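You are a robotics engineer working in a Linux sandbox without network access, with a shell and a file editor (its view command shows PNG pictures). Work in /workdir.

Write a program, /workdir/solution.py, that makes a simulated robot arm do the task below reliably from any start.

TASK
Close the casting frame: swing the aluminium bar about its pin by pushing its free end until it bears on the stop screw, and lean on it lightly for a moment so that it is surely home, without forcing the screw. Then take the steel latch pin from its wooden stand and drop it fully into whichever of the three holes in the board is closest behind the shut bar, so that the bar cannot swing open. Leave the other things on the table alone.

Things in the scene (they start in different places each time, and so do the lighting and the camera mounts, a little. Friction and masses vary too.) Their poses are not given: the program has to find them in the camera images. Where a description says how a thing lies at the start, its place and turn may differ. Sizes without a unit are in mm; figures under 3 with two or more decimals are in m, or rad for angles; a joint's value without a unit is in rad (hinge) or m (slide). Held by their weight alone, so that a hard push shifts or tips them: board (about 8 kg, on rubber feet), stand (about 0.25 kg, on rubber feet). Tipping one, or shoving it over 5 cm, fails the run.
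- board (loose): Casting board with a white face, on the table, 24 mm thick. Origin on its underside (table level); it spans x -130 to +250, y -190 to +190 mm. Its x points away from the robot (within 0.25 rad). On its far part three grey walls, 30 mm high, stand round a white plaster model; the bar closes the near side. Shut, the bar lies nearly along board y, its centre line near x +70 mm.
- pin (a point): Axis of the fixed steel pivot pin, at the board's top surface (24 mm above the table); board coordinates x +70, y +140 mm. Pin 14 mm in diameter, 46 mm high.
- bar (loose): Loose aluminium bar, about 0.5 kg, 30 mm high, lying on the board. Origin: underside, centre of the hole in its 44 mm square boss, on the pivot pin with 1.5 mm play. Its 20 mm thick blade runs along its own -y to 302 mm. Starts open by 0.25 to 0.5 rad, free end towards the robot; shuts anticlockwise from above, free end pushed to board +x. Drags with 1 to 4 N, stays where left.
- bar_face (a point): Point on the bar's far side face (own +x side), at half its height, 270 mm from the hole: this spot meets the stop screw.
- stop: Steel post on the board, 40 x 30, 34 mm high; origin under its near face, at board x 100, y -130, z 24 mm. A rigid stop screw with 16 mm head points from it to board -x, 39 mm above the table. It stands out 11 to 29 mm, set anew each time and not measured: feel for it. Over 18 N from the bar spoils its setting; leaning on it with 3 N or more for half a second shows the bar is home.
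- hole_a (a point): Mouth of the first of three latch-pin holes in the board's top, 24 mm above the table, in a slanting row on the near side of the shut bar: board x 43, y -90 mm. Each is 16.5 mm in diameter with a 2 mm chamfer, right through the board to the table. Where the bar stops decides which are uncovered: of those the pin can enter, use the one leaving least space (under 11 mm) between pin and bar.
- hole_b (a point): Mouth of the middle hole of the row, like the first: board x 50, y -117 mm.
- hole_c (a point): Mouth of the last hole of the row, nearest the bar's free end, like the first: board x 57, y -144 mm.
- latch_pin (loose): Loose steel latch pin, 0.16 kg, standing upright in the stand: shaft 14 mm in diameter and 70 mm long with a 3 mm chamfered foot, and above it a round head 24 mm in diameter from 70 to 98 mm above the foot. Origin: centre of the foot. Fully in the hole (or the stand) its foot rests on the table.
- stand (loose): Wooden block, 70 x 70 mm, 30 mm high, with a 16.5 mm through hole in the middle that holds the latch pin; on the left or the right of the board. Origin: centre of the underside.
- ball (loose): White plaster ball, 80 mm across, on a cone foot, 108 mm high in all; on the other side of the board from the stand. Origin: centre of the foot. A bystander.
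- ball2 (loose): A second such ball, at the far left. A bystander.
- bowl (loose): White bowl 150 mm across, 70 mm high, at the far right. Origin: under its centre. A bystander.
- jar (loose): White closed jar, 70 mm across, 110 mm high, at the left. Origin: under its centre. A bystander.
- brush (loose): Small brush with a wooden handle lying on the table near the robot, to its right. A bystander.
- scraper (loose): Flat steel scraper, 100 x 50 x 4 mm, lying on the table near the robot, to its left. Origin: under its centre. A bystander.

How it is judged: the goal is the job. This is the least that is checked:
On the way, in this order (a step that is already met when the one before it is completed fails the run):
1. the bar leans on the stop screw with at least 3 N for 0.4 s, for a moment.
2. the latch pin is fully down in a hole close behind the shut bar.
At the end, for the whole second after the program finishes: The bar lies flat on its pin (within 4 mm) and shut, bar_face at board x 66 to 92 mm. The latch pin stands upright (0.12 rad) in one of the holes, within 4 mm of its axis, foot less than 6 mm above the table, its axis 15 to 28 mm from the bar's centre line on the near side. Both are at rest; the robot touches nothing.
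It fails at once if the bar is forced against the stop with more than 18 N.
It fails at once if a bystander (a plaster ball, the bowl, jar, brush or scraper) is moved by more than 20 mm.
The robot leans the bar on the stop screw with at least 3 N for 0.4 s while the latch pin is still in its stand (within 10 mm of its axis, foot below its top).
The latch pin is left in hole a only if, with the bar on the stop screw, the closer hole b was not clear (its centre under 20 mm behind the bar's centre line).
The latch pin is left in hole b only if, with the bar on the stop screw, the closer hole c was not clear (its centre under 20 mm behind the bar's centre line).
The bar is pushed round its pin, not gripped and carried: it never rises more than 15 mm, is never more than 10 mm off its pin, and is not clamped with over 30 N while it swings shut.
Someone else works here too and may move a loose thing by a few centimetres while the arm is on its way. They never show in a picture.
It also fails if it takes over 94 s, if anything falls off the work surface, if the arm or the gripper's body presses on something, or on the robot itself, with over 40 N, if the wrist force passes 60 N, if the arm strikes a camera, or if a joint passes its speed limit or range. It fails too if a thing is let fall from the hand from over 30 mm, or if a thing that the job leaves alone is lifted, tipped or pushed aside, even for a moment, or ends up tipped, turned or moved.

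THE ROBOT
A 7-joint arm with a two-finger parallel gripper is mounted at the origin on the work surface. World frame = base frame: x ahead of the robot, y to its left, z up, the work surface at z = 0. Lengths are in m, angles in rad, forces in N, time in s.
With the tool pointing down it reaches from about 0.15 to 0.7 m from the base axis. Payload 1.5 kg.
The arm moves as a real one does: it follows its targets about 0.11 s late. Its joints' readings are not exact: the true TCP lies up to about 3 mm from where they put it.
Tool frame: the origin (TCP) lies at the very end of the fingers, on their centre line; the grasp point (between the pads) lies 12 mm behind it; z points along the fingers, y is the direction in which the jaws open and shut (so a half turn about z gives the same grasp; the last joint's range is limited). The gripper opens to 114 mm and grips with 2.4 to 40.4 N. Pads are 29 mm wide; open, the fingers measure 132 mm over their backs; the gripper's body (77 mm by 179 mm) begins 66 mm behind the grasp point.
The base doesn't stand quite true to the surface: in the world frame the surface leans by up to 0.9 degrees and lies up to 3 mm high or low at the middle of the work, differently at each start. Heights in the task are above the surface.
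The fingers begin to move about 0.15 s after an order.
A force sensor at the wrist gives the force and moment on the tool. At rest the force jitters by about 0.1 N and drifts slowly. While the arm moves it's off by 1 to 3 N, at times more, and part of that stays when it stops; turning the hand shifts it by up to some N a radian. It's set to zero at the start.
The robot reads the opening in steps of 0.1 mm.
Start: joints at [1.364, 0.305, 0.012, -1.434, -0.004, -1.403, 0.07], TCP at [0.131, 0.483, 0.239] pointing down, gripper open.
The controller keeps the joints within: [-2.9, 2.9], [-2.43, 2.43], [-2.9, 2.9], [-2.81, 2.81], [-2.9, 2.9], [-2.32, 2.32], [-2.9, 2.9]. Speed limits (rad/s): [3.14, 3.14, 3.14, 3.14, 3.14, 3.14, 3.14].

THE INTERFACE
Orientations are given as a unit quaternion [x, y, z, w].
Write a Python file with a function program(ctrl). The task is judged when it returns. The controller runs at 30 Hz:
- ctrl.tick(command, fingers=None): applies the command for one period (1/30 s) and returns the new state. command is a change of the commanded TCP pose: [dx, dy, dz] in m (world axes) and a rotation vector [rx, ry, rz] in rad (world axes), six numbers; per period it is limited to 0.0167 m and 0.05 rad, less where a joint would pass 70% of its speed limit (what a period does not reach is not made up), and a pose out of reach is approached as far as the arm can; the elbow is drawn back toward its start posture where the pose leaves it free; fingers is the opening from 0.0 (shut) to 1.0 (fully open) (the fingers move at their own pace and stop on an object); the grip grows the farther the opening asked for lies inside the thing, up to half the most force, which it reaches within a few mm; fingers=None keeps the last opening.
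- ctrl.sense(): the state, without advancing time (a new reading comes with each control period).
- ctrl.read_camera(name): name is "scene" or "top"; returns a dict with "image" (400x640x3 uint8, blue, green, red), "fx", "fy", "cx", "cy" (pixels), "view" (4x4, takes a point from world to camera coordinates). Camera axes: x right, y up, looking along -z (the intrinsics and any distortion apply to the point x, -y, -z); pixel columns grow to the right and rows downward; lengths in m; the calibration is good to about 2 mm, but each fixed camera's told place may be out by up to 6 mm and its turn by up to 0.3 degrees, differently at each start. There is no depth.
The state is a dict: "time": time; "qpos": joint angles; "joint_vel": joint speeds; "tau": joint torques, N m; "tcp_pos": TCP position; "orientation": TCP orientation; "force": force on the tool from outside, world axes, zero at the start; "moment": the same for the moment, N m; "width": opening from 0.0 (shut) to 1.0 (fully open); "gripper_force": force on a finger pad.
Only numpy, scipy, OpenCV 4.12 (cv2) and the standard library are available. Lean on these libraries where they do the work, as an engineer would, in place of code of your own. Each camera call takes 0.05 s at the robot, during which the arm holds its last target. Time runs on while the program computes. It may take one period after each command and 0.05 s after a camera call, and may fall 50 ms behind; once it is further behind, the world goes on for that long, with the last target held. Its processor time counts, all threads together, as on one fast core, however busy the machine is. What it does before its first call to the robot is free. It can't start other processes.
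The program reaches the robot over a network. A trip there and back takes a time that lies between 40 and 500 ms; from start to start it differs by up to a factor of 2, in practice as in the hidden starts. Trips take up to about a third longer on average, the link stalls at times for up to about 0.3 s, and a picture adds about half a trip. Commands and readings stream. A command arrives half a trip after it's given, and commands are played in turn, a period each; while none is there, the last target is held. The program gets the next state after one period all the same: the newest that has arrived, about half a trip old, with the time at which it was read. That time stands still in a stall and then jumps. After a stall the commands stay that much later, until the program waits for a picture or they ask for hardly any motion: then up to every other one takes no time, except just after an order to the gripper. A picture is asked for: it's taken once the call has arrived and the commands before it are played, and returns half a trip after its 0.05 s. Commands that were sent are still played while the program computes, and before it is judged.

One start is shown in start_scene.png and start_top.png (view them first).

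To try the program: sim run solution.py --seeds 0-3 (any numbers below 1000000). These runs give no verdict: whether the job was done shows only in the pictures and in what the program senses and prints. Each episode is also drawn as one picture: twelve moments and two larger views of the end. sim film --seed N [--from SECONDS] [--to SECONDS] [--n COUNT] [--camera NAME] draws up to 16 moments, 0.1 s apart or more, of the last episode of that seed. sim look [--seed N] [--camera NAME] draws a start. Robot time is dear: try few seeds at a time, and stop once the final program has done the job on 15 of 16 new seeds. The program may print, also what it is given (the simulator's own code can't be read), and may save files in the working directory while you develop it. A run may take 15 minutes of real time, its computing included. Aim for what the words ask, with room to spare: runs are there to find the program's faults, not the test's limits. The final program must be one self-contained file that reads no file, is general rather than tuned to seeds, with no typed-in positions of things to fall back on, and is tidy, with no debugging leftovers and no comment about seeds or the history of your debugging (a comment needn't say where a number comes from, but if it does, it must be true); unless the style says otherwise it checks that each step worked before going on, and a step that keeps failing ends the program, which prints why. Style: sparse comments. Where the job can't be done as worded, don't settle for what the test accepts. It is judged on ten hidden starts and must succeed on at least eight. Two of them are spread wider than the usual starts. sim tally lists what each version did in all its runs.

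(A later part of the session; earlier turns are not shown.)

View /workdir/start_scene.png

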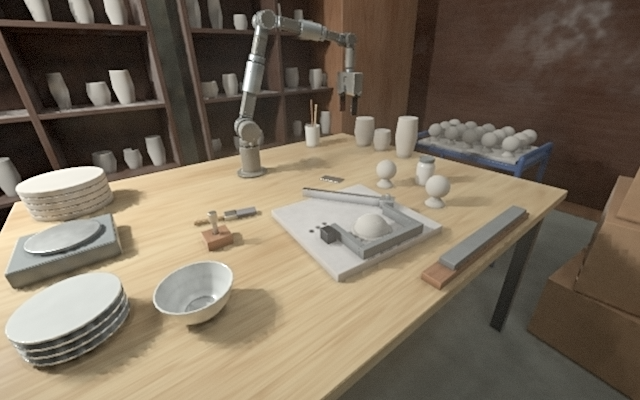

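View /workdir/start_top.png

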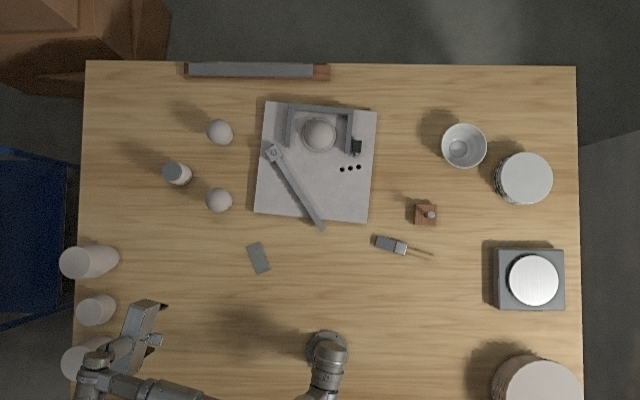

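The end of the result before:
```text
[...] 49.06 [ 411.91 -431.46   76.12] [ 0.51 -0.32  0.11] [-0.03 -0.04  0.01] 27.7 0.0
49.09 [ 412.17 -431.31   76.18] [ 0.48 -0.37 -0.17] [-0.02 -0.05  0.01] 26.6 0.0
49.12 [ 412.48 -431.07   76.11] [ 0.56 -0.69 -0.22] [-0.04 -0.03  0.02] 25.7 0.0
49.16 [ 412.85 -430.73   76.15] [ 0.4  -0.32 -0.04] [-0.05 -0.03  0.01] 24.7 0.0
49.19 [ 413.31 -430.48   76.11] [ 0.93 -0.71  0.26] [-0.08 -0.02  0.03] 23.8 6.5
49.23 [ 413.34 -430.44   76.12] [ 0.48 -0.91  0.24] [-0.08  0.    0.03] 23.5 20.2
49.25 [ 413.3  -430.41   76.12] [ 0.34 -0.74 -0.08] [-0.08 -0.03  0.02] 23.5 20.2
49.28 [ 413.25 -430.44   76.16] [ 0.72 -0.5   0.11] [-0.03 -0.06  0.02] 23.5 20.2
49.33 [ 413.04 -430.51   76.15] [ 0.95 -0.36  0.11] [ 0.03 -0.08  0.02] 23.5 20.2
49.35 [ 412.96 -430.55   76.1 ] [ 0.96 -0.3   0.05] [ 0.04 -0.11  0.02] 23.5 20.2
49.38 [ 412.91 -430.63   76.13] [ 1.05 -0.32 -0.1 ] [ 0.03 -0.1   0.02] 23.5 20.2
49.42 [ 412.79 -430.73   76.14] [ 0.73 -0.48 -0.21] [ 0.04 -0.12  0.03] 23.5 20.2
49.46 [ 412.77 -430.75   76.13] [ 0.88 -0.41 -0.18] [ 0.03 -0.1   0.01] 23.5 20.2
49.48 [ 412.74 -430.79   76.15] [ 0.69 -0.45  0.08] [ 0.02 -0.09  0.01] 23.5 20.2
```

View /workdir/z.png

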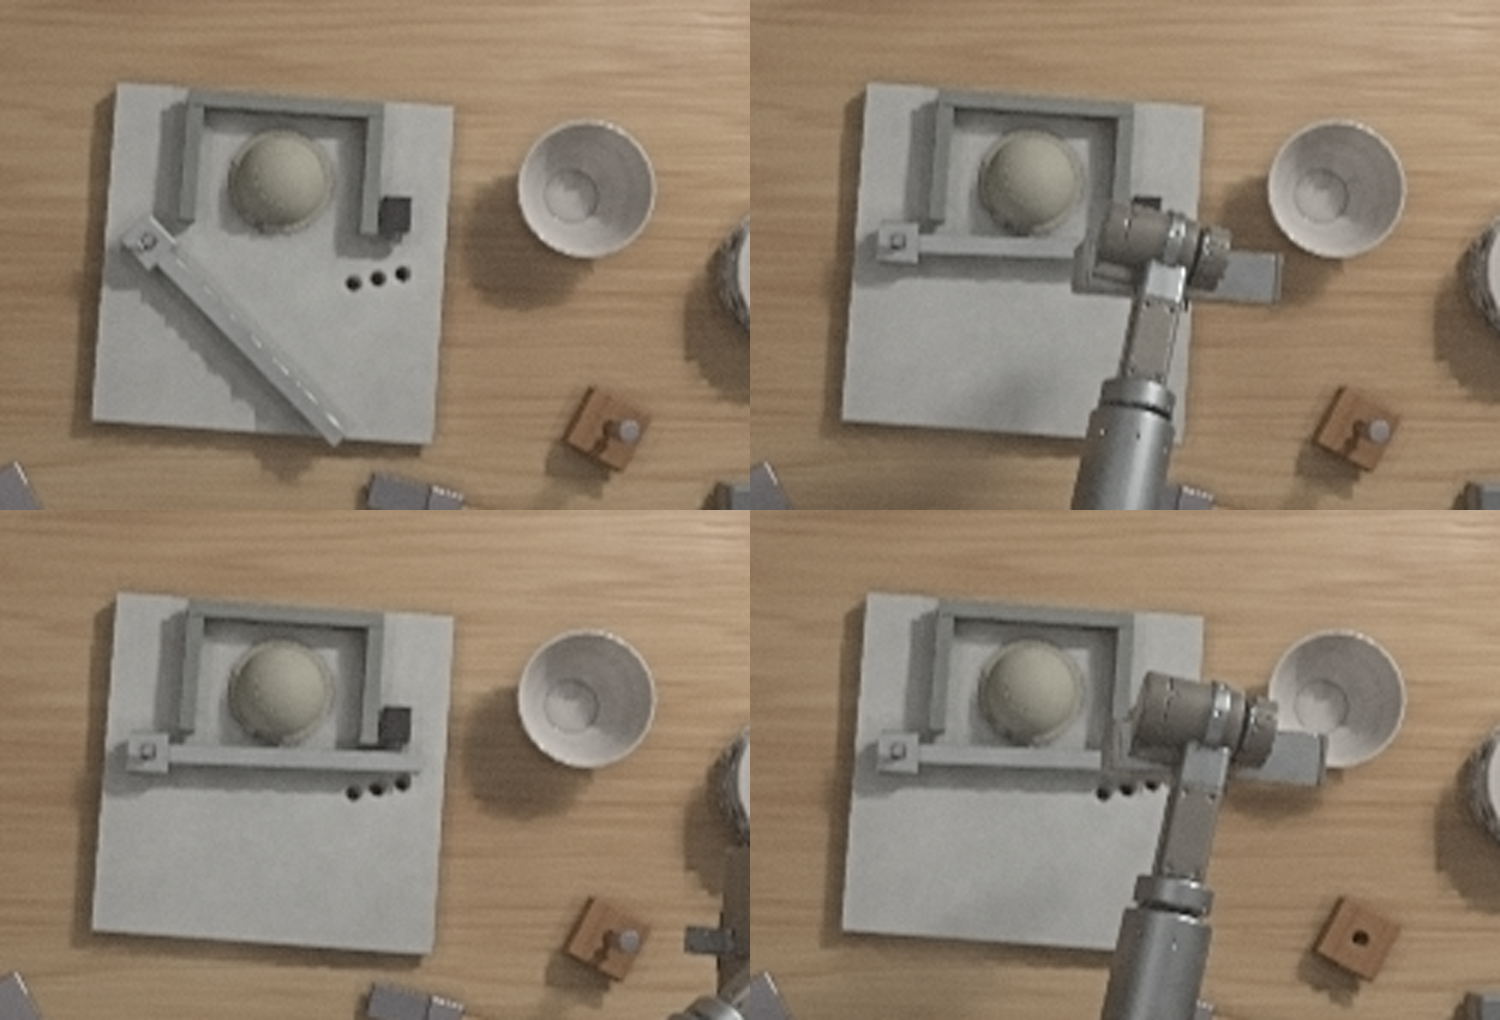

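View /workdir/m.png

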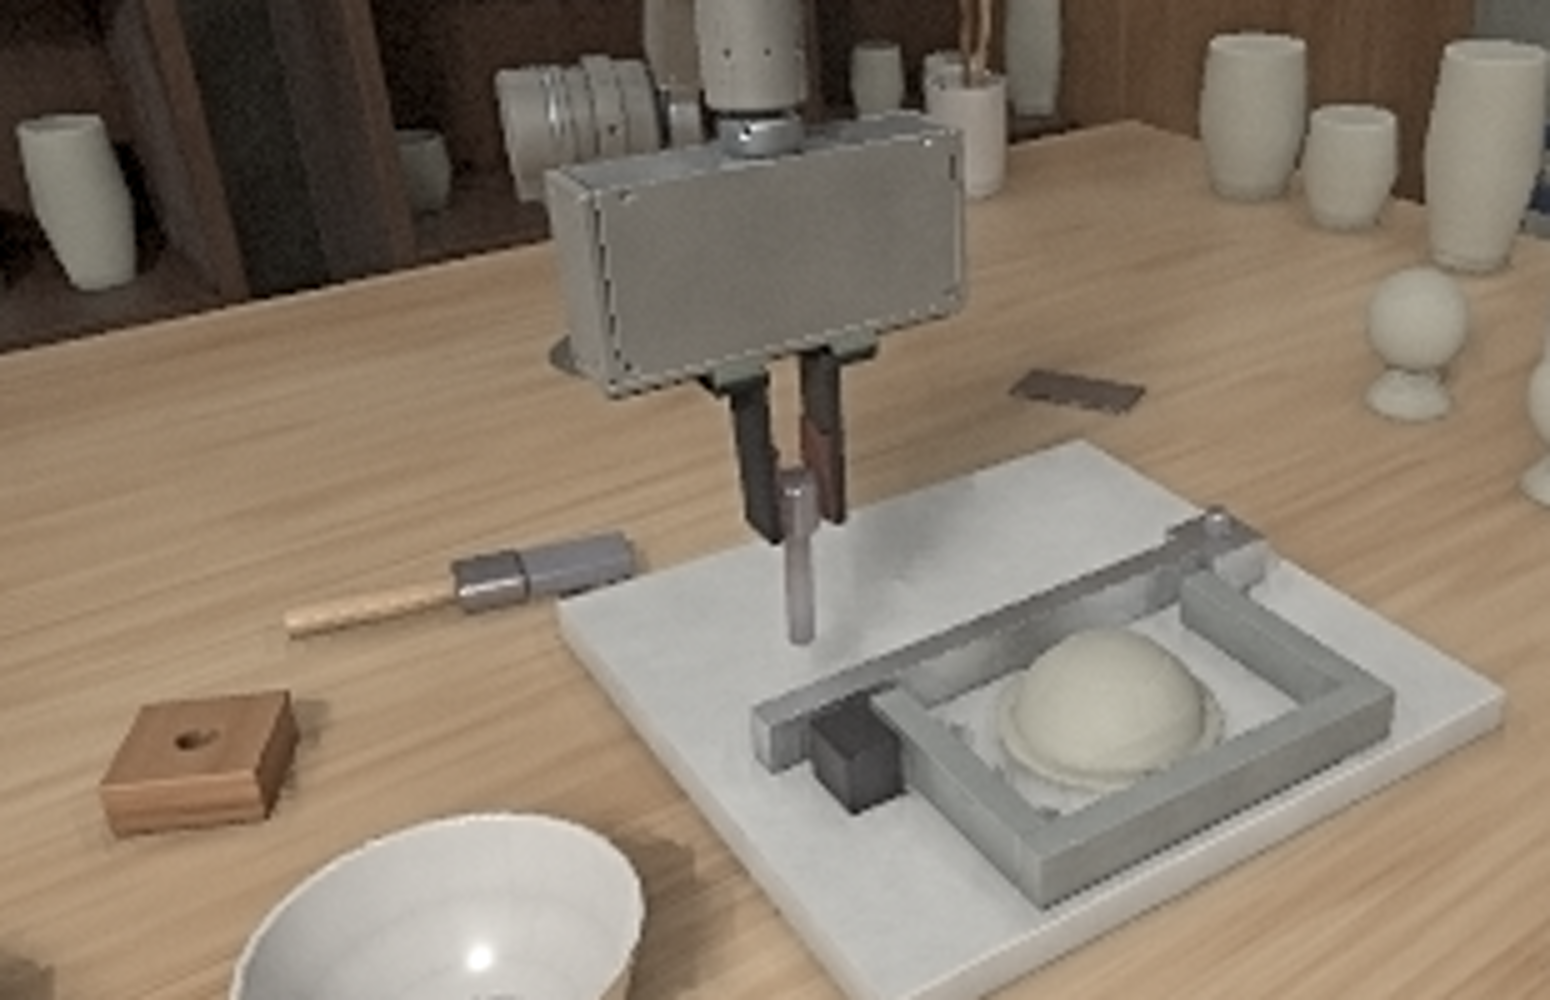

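```bash
cd /workdir; cat > t5.py <<'E'
import pickle,glob,numpy as np,cv2
from scipy.optimize import least_squares
from scipy.ndimage import median_filter
from scipy.spatial.transform import Rotation as R
P=[];Q=[];Z=[];o=[]
for f in sorted(glob.glob('d/r*.pk')):
    L,S,J=pickle.load(open(f,'rb'))
    P+=[l[2]['tcp_pos'] for l in L];Q+=[l[2]['qpos'] for l in L]
    t=np.array([l[2]['time'] for l in L]);F=np.array([l[2]['force'] for l in L]);c=np.array([l[0] for l in L]);M=np.array([l[2]['moment'] for l in L])
    i=np.where((np.abs(np.linalg.norm(c[:,:2],axis=1)-.0004)<1e-9))[0][:18]
    Fm=median_filter(F,(3,1));print(f,np.abs(Fm[i]-F[i[0]-5:i[0]].mean(0)).max(0).round(2) if len(i) else '')
    a,b=S[0][1]['image'],S[-2][1]['image'];o.append(np.dstack([a[...,1],b[...,1],b[...,1]])[50:330])
cv2.imwrite('z.png',np.vstack([np.hstack(o[i:i+3]) for i in (0,3,6)]))
P=np.array(P);Q=np.array(Q)
f=lambda p:np.hypot(np.hypot(P[:,0],P[:,1]),P[:,2]+p[0])-np.sqrt(p[1]+p[2]*np.cos(Q[:,3]-p[3]))
r=least_squares(f,[0,.3,.3,0]);print(r.x,r.fun.std(),np.sqrt(r.x[1]+r.x[2]),np.abs(Q).max(0))
E
python3 t5.py
```

View /workdir/z.png

```text
d/r5272.pk [0.31 0.27 0.37]
d/r5403.pk [0.42 0.3  0.3 ]
d/r5454.pk 
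d/r5672.pk [0.3  0.23 0.57]
d/r5751.pk [0.39 0.35 0.38]
d/r5764.pk [0.74 0.4  0.58]
d/r5781.pk 
d/r5907.pk [0.84 0.59 0.62]
d/r6076.pk 
[ 0.12918717  0.29993783  0.34432514 -0.10903697] 0.00416262446435635 0.8026599357538973 [1.36601049 0.96148016 0.39850078 2.04830773 0.24519354 1.58489221
 1.14978603]
```

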